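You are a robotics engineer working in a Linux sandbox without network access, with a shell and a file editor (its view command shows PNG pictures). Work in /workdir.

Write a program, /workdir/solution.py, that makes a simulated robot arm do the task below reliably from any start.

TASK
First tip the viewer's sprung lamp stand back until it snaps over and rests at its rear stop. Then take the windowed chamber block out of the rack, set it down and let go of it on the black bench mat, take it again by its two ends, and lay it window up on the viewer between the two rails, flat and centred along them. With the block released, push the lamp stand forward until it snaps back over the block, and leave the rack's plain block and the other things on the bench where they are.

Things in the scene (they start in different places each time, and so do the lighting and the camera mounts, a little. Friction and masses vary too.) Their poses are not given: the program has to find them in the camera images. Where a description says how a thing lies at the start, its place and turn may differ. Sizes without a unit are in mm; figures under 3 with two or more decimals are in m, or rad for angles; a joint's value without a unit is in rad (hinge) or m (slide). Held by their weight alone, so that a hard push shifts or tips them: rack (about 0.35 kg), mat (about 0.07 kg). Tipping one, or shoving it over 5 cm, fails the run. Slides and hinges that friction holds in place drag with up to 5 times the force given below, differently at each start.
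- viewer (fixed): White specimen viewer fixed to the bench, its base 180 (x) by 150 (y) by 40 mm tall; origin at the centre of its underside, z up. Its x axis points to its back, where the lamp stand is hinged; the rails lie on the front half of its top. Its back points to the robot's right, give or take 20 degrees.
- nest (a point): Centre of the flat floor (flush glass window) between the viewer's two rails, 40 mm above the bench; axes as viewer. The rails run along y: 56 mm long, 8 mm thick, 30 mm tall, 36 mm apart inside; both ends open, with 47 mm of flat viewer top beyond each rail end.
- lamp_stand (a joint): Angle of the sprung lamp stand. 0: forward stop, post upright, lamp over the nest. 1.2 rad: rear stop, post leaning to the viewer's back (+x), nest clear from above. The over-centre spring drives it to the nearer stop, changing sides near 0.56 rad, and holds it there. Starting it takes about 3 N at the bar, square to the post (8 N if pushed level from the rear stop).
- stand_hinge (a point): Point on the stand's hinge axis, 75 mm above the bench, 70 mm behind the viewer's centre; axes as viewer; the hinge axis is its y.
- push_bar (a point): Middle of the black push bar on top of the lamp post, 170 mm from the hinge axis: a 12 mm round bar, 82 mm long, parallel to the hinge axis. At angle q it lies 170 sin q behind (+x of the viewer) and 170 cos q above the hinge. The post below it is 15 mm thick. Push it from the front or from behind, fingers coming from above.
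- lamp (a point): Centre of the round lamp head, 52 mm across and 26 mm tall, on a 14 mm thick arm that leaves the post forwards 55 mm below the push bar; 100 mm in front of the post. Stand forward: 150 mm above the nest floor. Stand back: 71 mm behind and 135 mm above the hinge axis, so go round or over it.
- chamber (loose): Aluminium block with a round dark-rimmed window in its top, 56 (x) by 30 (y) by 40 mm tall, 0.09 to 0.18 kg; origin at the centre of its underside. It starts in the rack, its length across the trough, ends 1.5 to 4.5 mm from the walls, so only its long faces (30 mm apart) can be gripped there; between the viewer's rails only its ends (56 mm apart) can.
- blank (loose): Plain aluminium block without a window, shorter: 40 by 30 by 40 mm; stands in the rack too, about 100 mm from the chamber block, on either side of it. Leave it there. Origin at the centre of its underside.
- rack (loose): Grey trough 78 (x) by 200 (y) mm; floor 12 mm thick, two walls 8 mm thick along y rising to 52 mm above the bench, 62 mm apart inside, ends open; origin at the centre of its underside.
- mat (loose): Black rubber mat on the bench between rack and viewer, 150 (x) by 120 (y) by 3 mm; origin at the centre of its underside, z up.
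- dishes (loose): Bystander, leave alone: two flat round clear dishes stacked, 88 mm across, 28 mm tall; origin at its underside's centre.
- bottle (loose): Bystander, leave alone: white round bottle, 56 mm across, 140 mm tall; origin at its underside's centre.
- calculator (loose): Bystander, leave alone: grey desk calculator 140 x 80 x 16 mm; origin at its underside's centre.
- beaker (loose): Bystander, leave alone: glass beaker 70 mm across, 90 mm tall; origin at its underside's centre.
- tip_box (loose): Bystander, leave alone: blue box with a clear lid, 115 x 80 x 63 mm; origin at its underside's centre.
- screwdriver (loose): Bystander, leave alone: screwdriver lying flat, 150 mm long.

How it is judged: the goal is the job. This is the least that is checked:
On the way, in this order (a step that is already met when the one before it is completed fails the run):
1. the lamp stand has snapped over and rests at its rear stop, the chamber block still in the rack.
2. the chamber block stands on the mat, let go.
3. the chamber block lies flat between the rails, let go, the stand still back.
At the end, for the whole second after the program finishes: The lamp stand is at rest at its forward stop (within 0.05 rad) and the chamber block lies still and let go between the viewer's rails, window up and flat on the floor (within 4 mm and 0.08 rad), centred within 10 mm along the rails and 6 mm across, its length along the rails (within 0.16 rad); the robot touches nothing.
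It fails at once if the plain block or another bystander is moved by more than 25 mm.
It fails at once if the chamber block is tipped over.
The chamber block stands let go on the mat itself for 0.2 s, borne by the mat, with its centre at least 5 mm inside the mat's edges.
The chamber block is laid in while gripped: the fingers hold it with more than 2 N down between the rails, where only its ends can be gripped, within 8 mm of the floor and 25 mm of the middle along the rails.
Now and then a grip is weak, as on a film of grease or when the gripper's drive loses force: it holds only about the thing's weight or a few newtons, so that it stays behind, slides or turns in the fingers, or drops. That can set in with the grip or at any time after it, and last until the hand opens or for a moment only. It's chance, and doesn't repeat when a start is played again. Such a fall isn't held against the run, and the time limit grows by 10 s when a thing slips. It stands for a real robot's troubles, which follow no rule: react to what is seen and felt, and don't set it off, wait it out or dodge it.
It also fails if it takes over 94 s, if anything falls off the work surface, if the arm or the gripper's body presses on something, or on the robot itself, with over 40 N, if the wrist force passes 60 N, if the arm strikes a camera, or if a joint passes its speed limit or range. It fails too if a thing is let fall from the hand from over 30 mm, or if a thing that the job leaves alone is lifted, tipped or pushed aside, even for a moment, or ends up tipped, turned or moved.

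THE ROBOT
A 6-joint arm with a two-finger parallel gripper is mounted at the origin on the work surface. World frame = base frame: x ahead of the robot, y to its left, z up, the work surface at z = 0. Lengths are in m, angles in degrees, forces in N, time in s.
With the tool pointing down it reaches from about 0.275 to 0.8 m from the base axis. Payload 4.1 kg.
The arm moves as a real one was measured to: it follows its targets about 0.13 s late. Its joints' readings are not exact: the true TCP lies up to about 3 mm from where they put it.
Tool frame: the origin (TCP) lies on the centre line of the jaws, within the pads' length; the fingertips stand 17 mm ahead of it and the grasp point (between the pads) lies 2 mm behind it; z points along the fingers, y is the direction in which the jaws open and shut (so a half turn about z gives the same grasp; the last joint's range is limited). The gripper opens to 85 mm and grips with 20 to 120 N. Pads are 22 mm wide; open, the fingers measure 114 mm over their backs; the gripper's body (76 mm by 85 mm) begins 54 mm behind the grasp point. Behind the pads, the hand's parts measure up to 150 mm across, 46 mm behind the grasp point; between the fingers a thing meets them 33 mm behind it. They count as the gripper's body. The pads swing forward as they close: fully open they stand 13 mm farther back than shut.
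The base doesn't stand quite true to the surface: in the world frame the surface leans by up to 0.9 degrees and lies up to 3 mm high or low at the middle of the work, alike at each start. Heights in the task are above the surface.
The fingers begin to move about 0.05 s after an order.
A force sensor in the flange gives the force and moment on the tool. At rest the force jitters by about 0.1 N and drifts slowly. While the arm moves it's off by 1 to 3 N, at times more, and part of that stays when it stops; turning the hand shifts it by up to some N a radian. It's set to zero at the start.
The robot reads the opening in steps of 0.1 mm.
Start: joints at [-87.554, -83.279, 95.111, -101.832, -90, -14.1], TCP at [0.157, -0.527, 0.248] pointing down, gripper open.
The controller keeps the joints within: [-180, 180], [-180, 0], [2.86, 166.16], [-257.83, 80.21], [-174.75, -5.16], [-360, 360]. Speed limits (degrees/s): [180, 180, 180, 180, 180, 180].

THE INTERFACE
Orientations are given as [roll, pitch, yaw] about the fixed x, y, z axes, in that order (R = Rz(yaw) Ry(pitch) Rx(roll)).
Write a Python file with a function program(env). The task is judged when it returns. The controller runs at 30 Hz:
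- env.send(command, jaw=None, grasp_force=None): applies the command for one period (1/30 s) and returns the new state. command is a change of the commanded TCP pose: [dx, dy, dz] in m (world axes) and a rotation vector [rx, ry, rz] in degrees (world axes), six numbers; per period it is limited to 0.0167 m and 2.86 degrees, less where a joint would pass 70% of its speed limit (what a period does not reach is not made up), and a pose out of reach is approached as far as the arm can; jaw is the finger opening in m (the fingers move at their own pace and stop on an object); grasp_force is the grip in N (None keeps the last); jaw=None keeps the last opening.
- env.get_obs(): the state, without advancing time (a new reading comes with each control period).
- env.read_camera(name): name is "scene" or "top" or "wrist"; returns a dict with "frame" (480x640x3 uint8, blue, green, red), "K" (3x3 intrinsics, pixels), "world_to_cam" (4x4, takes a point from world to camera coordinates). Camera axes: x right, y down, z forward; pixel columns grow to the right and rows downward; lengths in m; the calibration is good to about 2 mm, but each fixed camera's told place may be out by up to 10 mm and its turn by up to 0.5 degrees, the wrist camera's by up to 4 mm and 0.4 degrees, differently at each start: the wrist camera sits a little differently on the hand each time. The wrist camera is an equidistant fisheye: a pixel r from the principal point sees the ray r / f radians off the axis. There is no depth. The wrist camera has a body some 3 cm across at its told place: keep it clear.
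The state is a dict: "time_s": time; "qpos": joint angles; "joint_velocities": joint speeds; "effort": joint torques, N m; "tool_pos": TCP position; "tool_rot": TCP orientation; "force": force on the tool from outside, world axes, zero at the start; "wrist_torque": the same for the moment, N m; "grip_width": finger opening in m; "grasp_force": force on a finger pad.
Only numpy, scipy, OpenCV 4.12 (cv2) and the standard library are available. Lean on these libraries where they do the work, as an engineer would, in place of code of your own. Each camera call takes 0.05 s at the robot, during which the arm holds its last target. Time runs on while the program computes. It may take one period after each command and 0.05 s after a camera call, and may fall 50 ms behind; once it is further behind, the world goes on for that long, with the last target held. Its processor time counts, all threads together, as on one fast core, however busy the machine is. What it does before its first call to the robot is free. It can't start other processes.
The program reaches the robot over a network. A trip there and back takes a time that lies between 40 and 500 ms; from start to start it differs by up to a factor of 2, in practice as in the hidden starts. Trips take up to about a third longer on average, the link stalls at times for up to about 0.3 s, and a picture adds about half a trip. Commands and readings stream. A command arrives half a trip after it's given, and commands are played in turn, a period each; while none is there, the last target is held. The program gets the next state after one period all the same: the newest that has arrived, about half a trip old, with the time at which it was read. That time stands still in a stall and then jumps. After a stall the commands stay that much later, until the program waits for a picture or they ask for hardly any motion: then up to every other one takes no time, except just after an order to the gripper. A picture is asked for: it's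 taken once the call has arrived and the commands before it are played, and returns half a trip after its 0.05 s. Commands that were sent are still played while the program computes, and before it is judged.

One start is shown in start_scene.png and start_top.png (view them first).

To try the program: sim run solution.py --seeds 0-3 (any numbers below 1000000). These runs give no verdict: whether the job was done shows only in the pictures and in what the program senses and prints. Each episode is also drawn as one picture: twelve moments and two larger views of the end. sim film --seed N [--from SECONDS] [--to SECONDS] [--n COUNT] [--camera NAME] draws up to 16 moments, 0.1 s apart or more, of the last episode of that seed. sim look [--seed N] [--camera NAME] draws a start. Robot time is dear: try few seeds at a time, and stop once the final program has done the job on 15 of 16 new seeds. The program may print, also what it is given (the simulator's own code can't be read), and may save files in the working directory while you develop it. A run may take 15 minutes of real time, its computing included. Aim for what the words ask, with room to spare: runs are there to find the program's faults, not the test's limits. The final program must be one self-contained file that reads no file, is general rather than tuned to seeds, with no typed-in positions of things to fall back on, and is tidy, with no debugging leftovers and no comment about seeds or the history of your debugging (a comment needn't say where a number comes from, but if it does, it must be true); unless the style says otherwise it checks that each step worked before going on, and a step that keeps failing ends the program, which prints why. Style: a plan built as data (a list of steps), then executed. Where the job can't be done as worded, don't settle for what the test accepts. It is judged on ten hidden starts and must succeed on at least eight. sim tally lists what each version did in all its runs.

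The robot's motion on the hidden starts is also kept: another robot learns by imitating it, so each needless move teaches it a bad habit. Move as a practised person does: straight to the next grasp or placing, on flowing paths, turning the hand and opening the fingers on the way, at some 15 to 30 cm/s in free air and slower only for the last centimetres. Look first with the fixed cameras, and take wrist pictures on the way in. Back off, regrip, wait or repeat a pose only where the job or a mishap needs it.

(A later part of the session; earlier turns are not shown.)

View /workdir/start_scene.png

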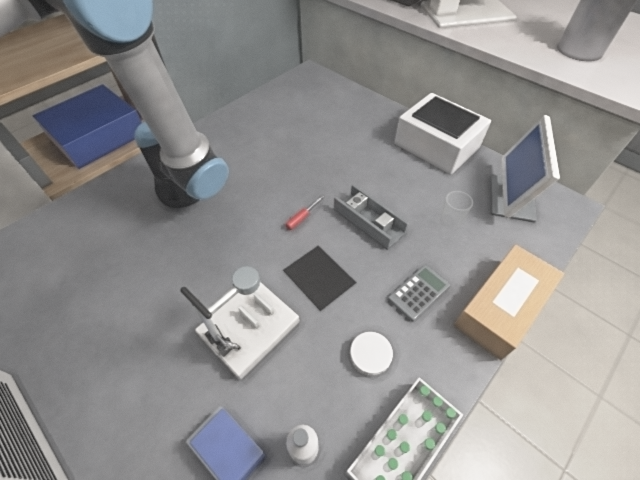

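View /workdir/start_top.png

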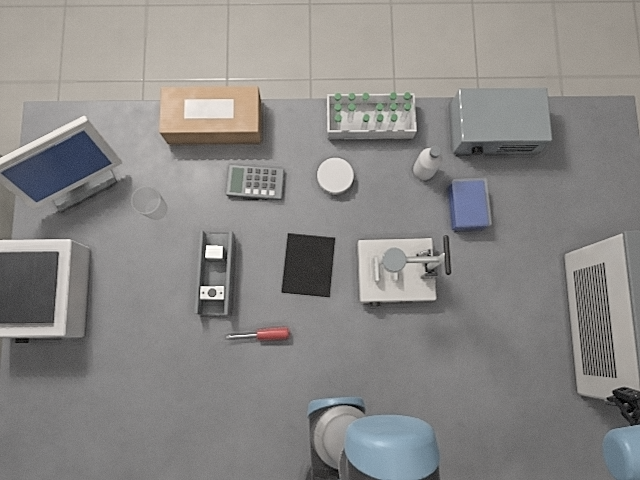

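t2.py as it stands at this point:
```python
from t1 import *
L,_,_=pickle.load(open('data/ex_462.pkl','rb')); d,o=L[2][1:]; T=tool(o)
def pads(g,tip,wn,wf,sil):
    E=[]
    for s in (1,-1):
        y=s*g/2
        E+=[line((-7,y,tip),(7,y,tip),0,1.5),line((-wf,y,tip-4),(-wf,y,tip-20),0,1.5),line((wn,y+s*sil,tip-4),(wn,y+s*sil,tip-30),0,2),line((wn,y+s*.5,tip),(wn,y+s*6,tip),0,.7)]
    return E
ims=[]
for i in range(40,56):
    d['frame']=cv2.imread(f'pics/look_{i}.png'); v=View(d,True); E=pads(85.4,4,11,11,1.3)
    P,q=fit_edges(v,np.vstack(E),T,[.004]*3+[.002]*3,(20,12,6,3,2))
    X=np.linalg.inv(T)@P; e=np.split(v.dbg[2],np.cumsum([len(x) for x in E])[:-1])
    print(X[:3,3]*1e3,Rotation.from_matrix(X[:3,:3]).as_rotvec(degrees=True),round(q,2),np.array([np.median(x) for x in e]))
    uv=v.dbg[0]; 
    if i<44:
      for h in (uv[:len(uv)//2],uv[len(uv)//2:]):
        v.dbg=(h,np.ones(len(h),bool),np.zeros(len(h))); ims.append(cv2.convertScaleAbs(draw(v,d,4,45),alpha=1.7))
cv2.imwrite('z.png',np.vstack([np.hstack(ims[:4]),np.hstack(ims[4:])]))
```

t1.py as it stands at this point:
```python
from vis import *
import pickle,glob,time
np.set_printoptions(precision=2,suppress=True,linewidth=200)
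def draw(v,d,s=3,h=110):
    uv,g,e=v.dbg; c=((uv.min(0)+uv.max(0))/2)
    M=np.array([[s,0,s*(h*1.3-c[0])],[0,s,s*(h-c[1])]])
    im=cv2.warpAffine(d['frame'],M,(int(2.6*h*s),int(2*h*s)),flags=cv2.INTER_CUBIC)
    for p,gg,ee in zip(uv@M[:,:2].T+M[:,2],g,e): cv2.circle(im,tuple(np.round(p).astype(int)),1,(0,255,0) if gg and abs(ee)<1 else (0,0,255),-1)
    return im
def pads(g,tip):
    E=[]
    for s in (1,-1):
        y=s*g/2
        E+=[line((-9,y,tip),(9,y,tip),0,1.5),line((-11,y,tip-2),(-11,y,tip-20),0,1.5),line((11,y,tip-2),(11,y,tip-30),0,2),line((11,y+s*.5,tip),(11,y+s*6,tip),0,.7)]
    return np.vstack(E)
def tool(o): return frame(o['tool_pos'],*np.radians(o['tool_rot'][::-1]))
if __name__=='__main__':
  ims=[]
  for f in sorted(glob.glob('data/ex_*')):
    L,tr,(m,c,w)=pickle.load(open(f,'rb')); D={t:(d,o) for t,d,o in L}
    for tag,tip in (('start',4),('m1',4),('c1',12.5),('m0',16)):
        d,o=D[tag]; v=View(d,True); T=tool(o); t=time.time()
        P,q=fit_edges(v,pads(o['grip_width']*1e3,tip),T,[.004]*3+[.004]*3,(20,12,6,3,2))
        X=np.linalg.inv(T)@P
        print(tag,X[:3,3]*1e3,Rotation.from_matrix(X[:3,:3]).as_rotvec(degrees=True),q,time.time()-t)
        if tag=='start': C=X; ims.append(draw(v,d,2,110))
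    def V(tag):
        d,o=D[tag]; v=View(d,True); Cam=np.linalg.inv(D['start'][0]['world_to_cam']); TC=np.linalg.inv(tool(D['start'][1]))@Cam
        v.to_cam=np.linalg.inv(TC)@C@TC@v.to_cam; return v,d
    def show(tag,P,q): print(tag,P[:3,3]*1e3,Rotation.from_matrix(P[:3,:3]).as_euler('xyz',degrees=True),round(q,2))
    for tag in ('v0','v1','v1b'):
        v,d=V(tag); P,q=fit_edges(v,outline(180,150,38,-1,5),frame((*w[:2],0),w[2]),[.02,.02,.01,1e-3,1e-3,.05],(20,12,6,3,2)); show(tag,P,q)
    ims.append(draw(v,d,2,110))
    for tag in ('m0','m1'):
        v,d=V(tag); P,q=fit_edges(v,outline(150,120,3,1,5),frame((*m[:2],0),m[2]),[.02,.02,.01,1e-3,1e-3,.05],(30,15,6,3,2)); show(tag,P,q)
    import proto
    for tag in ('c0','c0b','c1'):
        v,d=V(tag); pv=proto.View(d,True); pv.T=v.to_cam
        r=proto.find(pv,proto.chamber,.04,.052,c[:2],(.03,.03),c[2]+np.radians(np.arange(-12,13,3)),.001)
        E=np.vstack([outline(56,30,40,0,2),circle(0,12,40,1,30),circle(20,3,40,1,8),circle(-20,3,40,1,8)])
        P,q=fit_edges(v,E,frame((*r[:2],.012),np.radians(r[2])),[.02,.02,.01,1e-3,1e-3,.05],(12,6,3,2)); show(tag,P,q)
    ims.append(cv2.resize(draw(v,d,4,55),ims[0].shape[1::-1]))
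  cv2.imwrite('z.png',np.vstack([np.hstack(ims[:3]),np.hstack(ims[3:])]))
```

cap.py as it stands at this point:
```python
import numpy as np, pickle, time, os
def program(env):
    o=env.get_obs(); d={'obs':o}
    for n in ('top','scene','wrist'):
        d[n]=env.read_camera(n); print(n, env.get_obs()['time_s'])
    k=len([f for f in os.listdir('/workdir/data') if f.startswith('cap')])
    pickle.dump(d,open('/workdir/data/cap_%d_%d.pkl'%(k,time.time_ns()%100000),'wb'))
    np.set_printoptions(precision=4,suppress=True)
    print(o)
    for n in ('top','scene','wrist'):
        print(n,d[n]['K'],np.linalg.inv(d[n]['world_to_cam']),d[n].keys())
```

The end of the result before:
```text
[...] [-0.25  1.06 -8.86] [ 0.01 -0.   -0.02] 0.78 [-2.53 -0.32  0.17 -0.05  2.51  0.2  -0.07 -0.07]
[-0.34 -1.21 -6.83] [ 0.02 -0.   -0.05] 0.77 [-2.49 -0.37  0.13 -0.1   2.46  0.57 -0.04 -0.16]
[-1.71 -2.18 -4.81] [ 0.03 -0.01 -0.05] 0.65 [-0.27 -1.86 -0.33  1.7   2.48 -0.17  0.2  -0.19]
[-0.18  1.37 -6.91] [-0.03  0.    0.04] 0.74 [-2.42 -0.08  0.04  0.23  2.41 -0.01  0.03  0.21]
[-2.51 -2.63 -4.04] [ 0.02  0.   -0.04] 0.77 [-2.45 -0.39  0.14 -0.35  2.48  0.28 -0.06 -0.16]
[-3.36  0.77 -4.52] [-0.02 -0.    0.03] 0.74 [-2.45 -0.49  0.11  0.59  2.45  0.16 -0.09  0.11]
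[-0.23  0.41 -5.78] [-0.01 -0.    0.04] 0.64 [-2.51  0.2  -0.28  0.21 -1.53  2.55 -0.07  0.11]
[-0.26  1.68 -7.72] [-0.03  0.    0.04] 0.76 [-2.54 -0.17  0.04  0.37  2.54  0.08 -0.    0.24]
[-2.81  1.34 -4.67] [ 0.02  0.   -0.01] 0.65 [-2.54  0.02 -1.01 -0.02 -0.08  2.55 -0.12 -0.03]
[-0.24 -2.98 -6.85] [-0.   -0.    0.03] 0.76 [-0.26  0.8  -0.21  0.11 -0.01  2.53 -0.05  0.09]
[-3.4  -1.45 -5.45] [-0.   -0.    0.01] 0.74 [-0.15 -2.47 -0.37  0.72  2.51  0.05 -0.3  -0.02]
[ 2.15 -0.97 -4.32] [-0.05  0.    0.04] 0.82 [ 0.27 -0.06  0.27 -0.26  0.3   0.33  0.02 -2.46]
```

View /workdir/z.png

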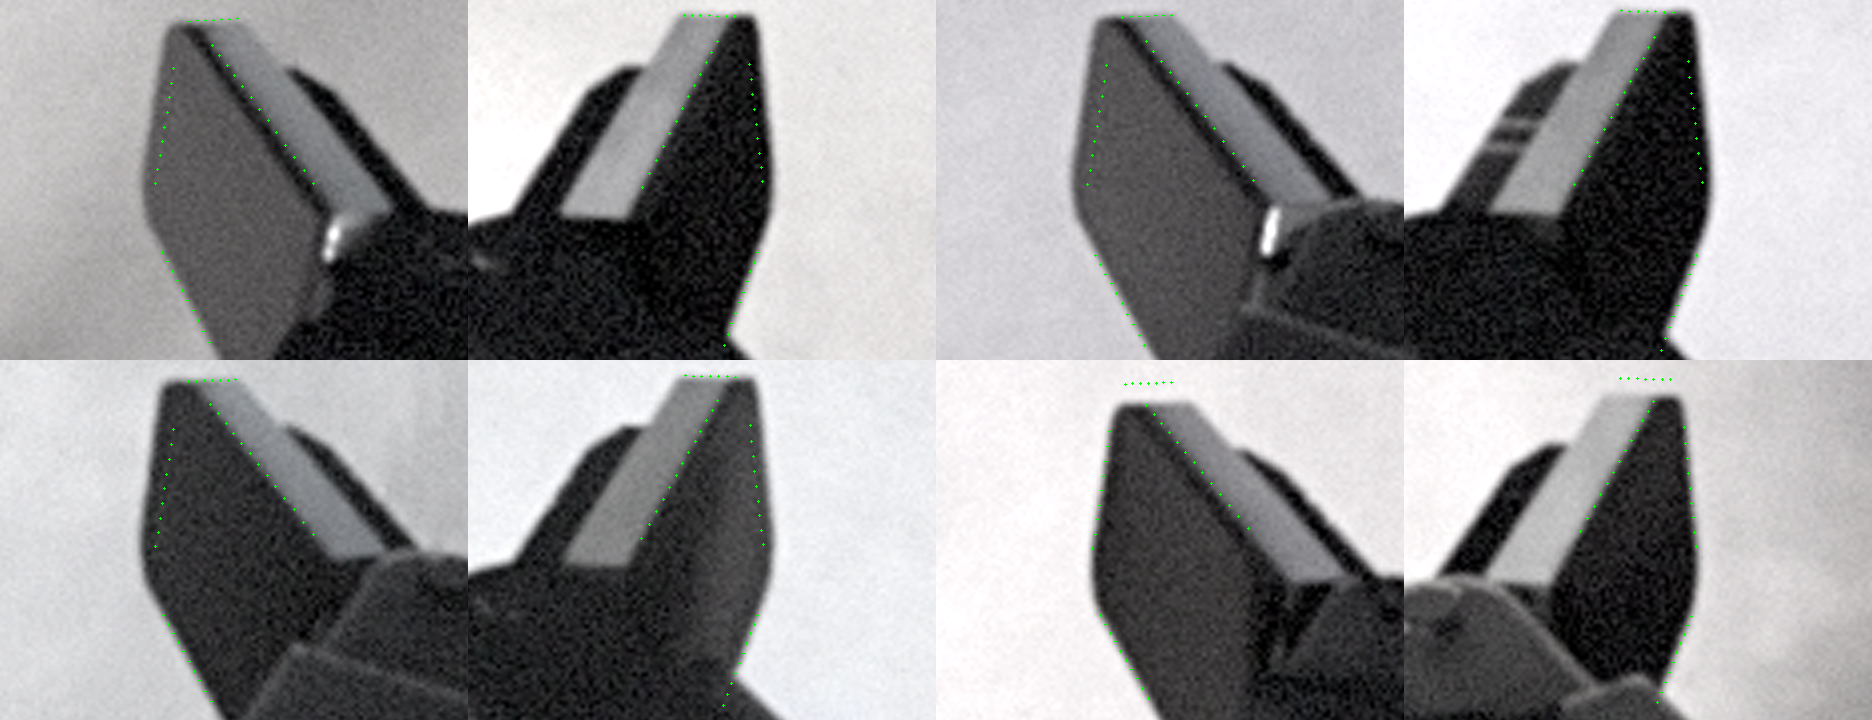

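```bash
cd /workdir; cat > t2.py <<'E'
from t1 import *
from scipy.optimize import least_squares
L,_,_=pickle.load(open('data/ex_462.pkl','rb')); d,o=L[2][1:]; T=tool(o)
def pads(wt,wb,sil,g=85.4,tip=4):
    E=[]
    for s in (1,-1):
        y=s*g/2; w=lambda k:wt+(wb-wt)*k/37.5
        E+=[line((-6,y,tip),(6,y,tip),s,1.49),line((-w(19),y,tip-19),(-w(4),y,tip-4),s,1.49),line((w(30),y+s*sil,tip-30),(w(4),y+s*sil,tip-4),s,1.99),line((wt,y,tip),(wt,y+s*4,tip),0,.49)]
    return E
V=[]
for i in range(40,56):
    d['frame']=cv2.imread(f'pics/look_{i}.png'); V.append((View(d,True),dict(d)))
def run(x,reach=(20,12,6,4,3),pr=False):
    R=[];XX=[]
    for v,d in V:
        E=pads(*x); P,q=fit_edges(v,np.vstack(E),T,[.004]*3+[.004]*3,reach)
        X=np.linalg.inv(T)@P; e=np.split(v.dbg[2],np.cumsum([len(x) for x in E])[:-1]); e=np.array([np.median(x) for x in e]); XX.append(X[:3,3]*1e3)
        if pr: print(X[:3,3]*1e3,Rotation.from_matrix(X[:3,:3]).as_rotvec(degrees=True),round(q,2),e)
        R.append(np.mean(np.minimum(abs(v.dbg[2]),2)))
    return np.mean(R),np.mean(XX,0)
for wt,wb in ((11,11),(10,11),(9.5,11),(9,11),(8.5,11),(9.5,9.5),(10,10),(9,9)):
  for sil in (1.3,1.8): print(wt,wb,sil,run((wt,wb,sil)))
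run((9.5,11,1.5),pr=True)
E
python3 t2.py
```

```text
11 11 1.3 (np.float64(0.9659898863717111), array([-2.47, -0.41, -2.62]))
11 11 1.8 (np.float64(1.0704452737210546), array([-2.47, -0.5 , -2.64]))
10 11 1.3 (np.float64(0.7222533670326232), array([-1.42, -0.36, -2.63]))
10 11 1.8 (np.float64(0.8444776675053884), array([-1.41, -0.36, -2.65]))
9.5 11 1.3 (np.float64(0.6326431883607904), array([-1.23, -0.32, -2.23]))
9.5 11 1.8 (np.float64(0.7598128523981742), array([-1.21, -0.32, -2.25]))
9 11 1.3 (np.float64(0.8517413367336808), array([-1.16, -0.27, -1.42]))
9 11 1.8 (np.float64(0.9807499815405701), array([-1.18, -0.28, -1.39]))
8.5 11 1.3 (np.float64(0.9984818370570167), array([-1.24, -0.12, -0.1 ]))
8.5 11 1.8 (np.float64(1.0425270954108123), array([-1.42, -0.15,  0.28]))
9.5 9.5 1.3 (np.float64(0.6633833246925602), array([-1.39, -0.27, -2.  ]))
9.5 9.5 1.8 (np.float64(0.7031367637130557), array([-1.5 , -0.32, -1.81]))
10 10 1.3 (np.float64(0.5207291581590315), array([-1.47, -0.33, -2.55]))
10 10 1.8 (np.float64(0.6578101062589597), array([-1.5 , -0.34, -2.52]))
9 9 1.3 (np.float64(0.8769505393615425), array([-1.04, -0.03, -1.56]))
9 9 1.8 (np.float64(0.9628961583834839), array([-1.1 , -0.06, -1.5 ]))
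[-3.88  0.26 -1.05] [-0.1   0.    0.16] 0.73 [ 0.17  0.06 -1.26  0.08 -0.08  0.19  1.65  0.21]
[-0.6  -0.12 -3.29] [ 0.02  0.01 -0.04] 0.76 [ 0.12  0.23 -0.85 -0.32 -0.27  0.27  2.5   0.08]
[-0.09 -0.13  1.52] [ 0.06  0.01 -0.09] 0.68 [ 0.05 -0.21 -1.94 -0.21 -0.15  0.18  1.43  0.05]
[1.93 0.76 0.06] [-0.08  0.02  0.18] 0.67 [ 0.17 -0.34 -1.88 -0.01 -0.17  0.21  2.61  0.4 ]
[-0.95  1.01 -4.5 ] [ 0.03  0.01 -0.05] 0.69 [ 0.1  -0.19 -1.22 -0.26 -0.19  0.16  2.67  0.  ]
[-0.89 -1.31 -2.7 ] [ 0.05  0.   -0.07] 0.67 [ 0.04 -0.07 -1.01 -0.23 -0.15  0.26  3.51  0.05]
[-1.78 -1.57 -2.54] [-0.13  0.01  0.23] 0.67 [ 0.22 -0.37 -3.53  0.03 -0.06  0.11  1.91  0.33]
[-0.91  1.41 -2.47] [-0.03  0.01  0.06] 0.67 [ 0.2  -0.32 -2.14 -0.15 -0.12  0.26  2.51  0.14]
[-3.15 -2.69  0.19] [ 0.07  0.   -0.08] 0.67 [ 0.02 -0.13 -2.11 -0.07 -0.19  0.18  2.44  0.02]
[-3.96  0.92 -0.65] [-0.1   0.    0.17] 0.68 [ 0.1  -0.16 -2.31  0.04 -0.08  0.15  1.4   0.15]
[ 0.33 -0.57 -3.84] [-0.02  0.02  0.06] 0.67 [ 0.16 -0.35 -1.81 -0.05 -0.33  0.27 -3.51  0.19]
[-1.05  1.72 -3.21] [-0.06  0.01  0.1 ] 0.72 [ 0.31 -0.14 -1.27 -0.17 -0.13  0.24  3.44  0.13]
[-2.64  0.7  -2.05] [0.01 0.01 0.01] 0.73 [ 0.12 -0.38 -1.03 -0.09 -0.17  0.24 -3.48  0.1 ]
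[-0.22 -3.8  -3.8 ] [0.   0.01 0.02] 0.67 [ 0.12 -0.35 -2.36 -0.15 -0.31  0.39  3.52  0.3 ]
[-3.07 -0.84 -3.48] [-0.08  0.    0.13] 0.67 [ 0.17 -0.34 -3.53 -0.02 -0.07  0.07  1.64  0.1 ]
[ 1.36 -0.91 -3.93] [-0.11  0.01  0.22] 0.69 [ 0.4  -0.12 -1.54  0.04 -0.12  0.11  2.79  0.44]
```

```bash
cd /workdir; python3 - <<'E'
s=open('t1.py').read()
a=s.index("def pads"); b=s.index("def tool")
s=s[:a]+'''def pads(g,tip,wt=9.5,wb=11):
    E=[]
    for s in (1,-1):
        y=s*g/2; w=lambda k:wt+(wb-wt)*k/37.5
        E+=[line((-6,y,tip),(6,y,tip),s,1.),line((-w(19),y,tip-19),(-w(4),y,tip-4),s,1.49),line((wt,y,tip),(wt,y+s*4,tip),0,.49)]
    return np.vstack(E)
'''+s[b:]
s=s.replace("outline(180,150,38,-1,5)","outline(180,150,38,1,5)").replace("outline(150,120,3,1,5)","outline(150,120,3,-1,5)").replace("circle(0,12,40,1,30),circle(20,3,40,1,8),circle(-20,3,40,1,8)","circle(0,11,40,-1,30),circle(20,2.7,40,-1,8),circle(-20,2.7,40,-1,8)")
open('t1.py','w').write(s)
E
python3 t1.py
```

View /workdir/z.png

```text
start [-2.92  1.04 -2.94] [ 0.11  0.   -0.13] 1.0 0.007986307144165039
m1 [-2.88  1.06 -2.85] [ 0.09 -0.   -0.13] 1.0 0.0065534114837646484
c1 [-3.53 -4.74  5.24] [ 0.02  0.   -0.01] 0.4666666666666667 0.006203413009643555
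m0 [-1.63  0.91 -4.4 ] [-0.   -0.   -0.02] 0.75 0.006331205368041992
v0 [ 458.68 -150.62   -5.31] [   0.      0.   -106.06] 0.77
v1 [ 458.07 -154.02   -5.73] [  -0.     -0.   -105.98] 0.85
v1b [ 457.72 -155.85   -4.6 ] [   0.      0.   -106.38] 0.68
m0 [453.4   95.06  -0.39] [ 0.   -0.01 -7.59] 0.82
m1 [453.59  94.59  -0.07] [ 0.   -0.   -7.48] 0.98
c0 [509.32 347.37  11.87] [-0.   -0.   96.15] 0.89
c0b [509.25 347.48  11.3 ] [-0.   -0.   96.09] 0.89
c1 [508.92 347.35  12.42] [-0.   -0.   95.89] 0.85
start [-2.37 -2.91 -2.31] [ 0.05  0.01 -0.03] 1.0 0.007735729217529297
m1 [-2.28 -2.85 -1.95] [ 0.03  0.01 -0.03] 0.95 0.006441593170166016
c1 [-2.34 -2.82 -1.58] [-0.   -0.01  0.03] 0.9166666666666666 0.006936550140380859
m0 [-2.47 -2.91 -0.94] [ 0.   -0.    0.04] 0.8 0.006371974945068359
v0 [608.36 -45.29  -1.5 ] [  0.    -0.   -73.82] 0.92
v1 [606.81 -38.06  -1.08] [  0.     0.   -74.13] 0.67
v1b [607.18 -38.77  -0.82] [ -0.     0.   -74.17] 0.72
m0 [604.54 148.15   2.28] [ 0.01 -0.01  4.88] 0.89
m1 [604.29 148.14   2.6 ] [ 0.   -0.01  4.9 ] 0.98
c0 [540.5  368.08  14.14] [-0.    0.   88.04] 0.86
c0b [540.56 368.09  13.97] [-0.   -0.   87.92] 0.86
c1 [540.47 368.05  14.63] [-0.   -0.   87.79] 0.83
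```

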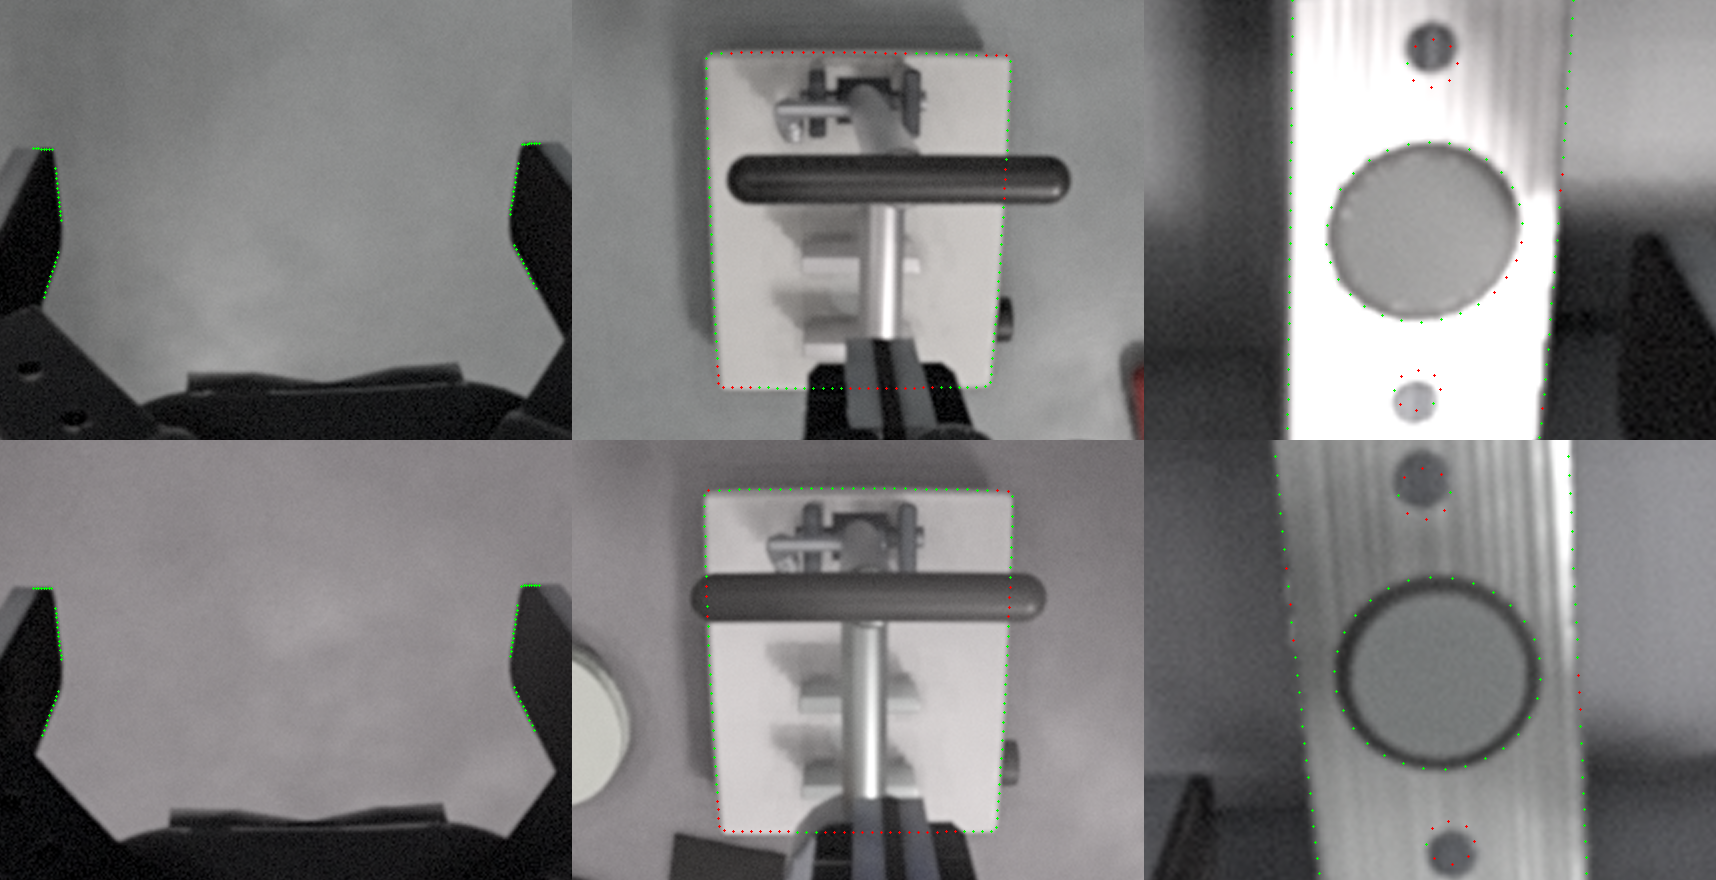

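```bash
cd /workdir; cat > t3.py <<'E'
from t1 import *
ims=[]
for f in sorted(glob.glob('data/ex_*')):
    L,tr,(m,c,w)=pickle.load(open(f,'rb')); D={t:(d,o) for t,d,o in L}
    d,o=D['start']; T=tool(o); P,q=fit_edges(View(d,True),pads(85.4,4),T,[.004]*6,(20,12,6,3,2)); C=np.linalg.inv(T)@P
    TC=np.linalg.inv(T)@np.linalg.inv(d['world_to_cam'])
    def V(tag):
        d,o=D[tag]; v=View(d,True); v.to_cam=np.linalg.inv(TC)@C@TC@v.to_cam; return v,d
    def ortho(v,d,P,z,h,res):
        g=np.arange(-h,h,res); X,Y=np.meshgrid(g,-g)
        im=cv2.remap(d['frame'],v.project(apply(P,np.dstack([X,Y,0*X+z])*1e-3)).astype(np.float32),None,cv2.INTER_CUBIC)
        return im
    v,d=V('v1b'); P,q=fit_edges(v,outline(180,150,38,1,5),frame((*w[:2],0),w[2]),[.02,.02,.01,1e-3,1e-3,.05],(20,12,6,3,2))
    a=ortho(v,d,P,70,100,1/3)
    for x in (-56,-48,-12,-4): cv2.line(a,(300+3*x,190),(300+3*x,230),(0,0,255))
    v,d=V('m0'); b=ortho(v,d,P,70,100,1/3)
    for x in (-56,-48,-12,-4): cv2.line(b,(300+3*x,190),(300+3*x,260),(0,0,255))
    v,d=V('c1'); P,q=fit_edges(v,np.vstack([outline(56,30,40,0,2),circle(0,11,40,-1,30)]),frame((.509,.3474,.012) if w[0]<.5 else (.5405,.368,.014),np.radians(96 if w[0]<.5 else 88)),[.02,.02,.01,1e-3,1e-3,.05],(4,3,2))
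    ims.append(np.hstack([a,b,ortho(v,d,P,40,30,.1)]))
cv2.imwrite('z.png',np.vstack(ims))
# instrument corner
def ray(d,uv,fish):
    p=(np.array(uv)-d['K'][:2,2])/d['K'][0,0]; r=np.linalg.norm(p)
    v=np.r_[p/r*np.sin(r),np.cos(r)] if fish else np.r_[p,1]/np.hypot(r,1)
    T=np.linalg.inv(d['world_to_cam']); return T[:3,3],T[:3,:3]@v
o,r=ray(D['start'][0],(275,193),True)
for z in (.05,.1,.15,.2): p=o+r*(z-o[2])/r[2]; print(p, View(D['top'][0],False).project(p))
cv2.imwrite('m.png',D['top'][0]['frame'])
E
python3 t3.py
```

View /workdir/z.png

View /workdir/m.png

```text
[ 0.21 -0.53  0.05] [578.27 386.69]
[ 0.2  -0.54  0.1 ] [593.76 389.89]
[ 0.2  -0.55  0.15] [610.65 393.39]
[ 0.2  -0.56  0.2 ] [629.14 397.22]
```

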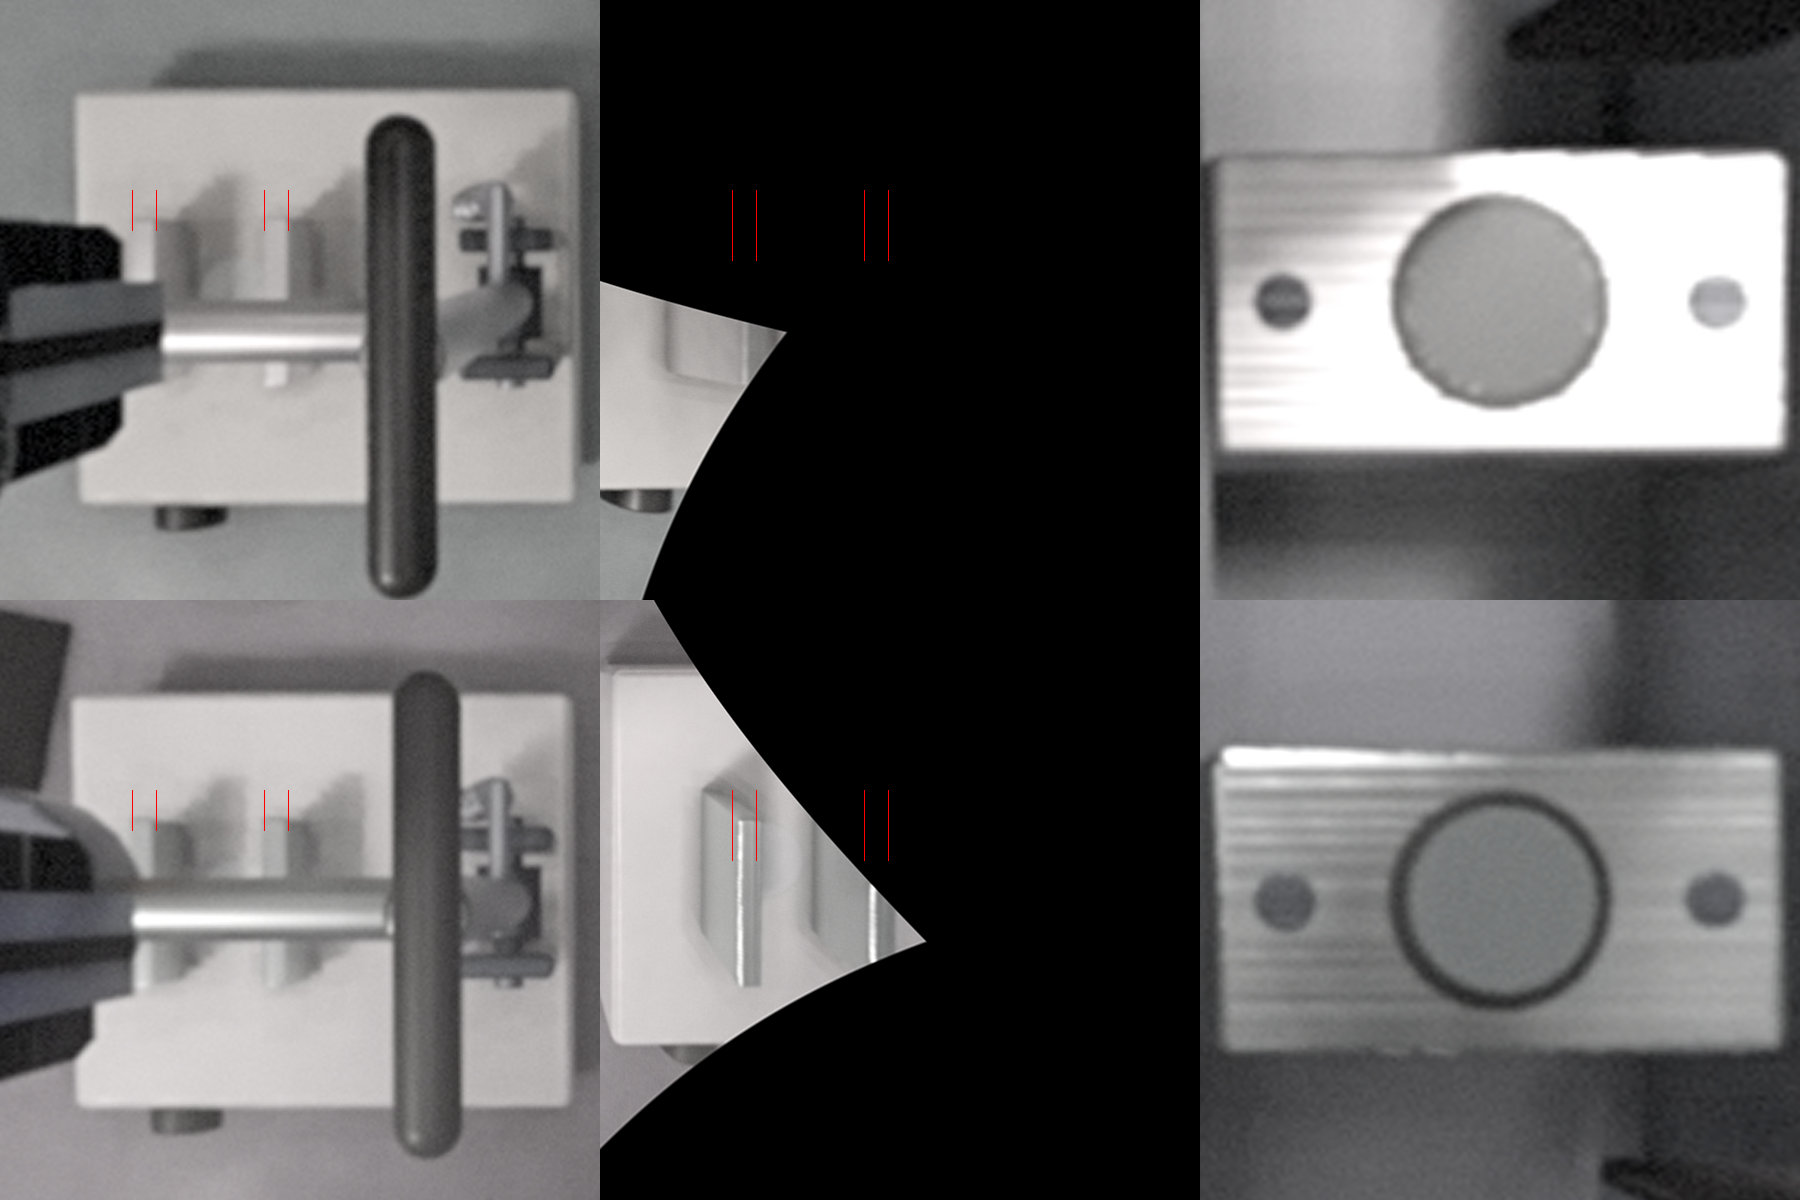

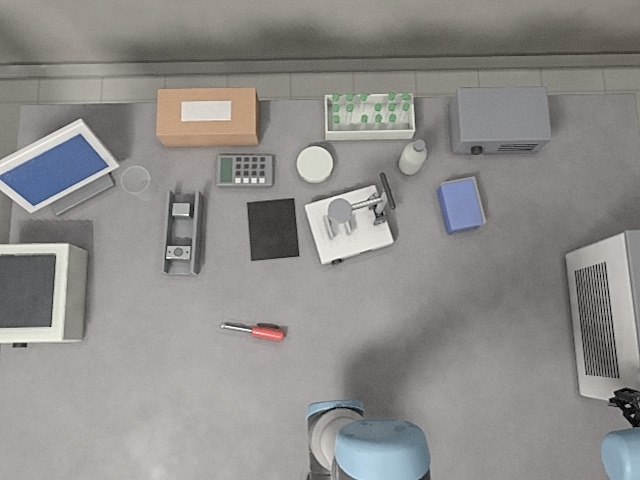

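```bash
cd /workdir; rm data/cap*; sed -i '/print/d' cap.py; cat > cap.py <<'E'
import pickle, time
def program(env):
    d={n:env.read_camera(n) for n in ('top','scene','wrist')}; d['obs']=env.get_obs()
    pickle.dump(d,open('/workdir/data/cap_%d.pkl'%(d['top']['world_to_cam'][2,3]*1e5),'wb'))
E
sim run cap.py --seeds 3,9,24,38 | grep seed; cat > t4.py <<'E'
exec(open('proto2.py').read().split('np.set_printoptions')[0])
np.set_printoptions(precision=3,suppress=True)
ims=[]
for f in sorted(glob.glob('data/cap*')):
    d=pickle.load(open(f,'rb'))['top']; v=View(d)
    print(find(v,[(.04,base),(.245,bar),(.2,lamp)],.14,(.54,0),(.26,.45),np.radians(np.arange(-114,-64,4)),.004))
    im=cv2.resize(d['frame'][200:440,340:],None,fx=3,fy=3,interpolation=cv2.INTER_CUBIC)
    for x,y in ((.55,-.56),(.21,-.56),(.55,-.6),(.21,-.6)):
      for z in (0,.1,.2,.25):
        p=(v.project(np.array([x,y,z]))-(340,200))*3; cv2.circle(im,tuple(p.astype(int)),3,(0,0,255) if y>-.58 else (0,255,0),-1)
    ims.append(im)
cv2.imwrite('z.png',np.vstack([np.hstack(ims[:2]),np.hstack(ims[2:4])]))
E
python3 t4.py
```

View /workdir/z.png

```text
seed 3: ran (1.72 s)
seed 9: ran (1.69 s)
seed 24: ran (1.66 s)
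seed 38: ran (1.66 s)
[  0.47  -0.21 -90.     0.56   0.37   0.55  -0.2 ]
[  0.52  -0.24 -90.     0.61   0.37   0.59  -0.17]
[  0.46  -0.25 -86.     0.56   0.42   0.4   -0.04]
[  0.49  -0.24 -90.     0.64   0.33   0.76   0.22]
```

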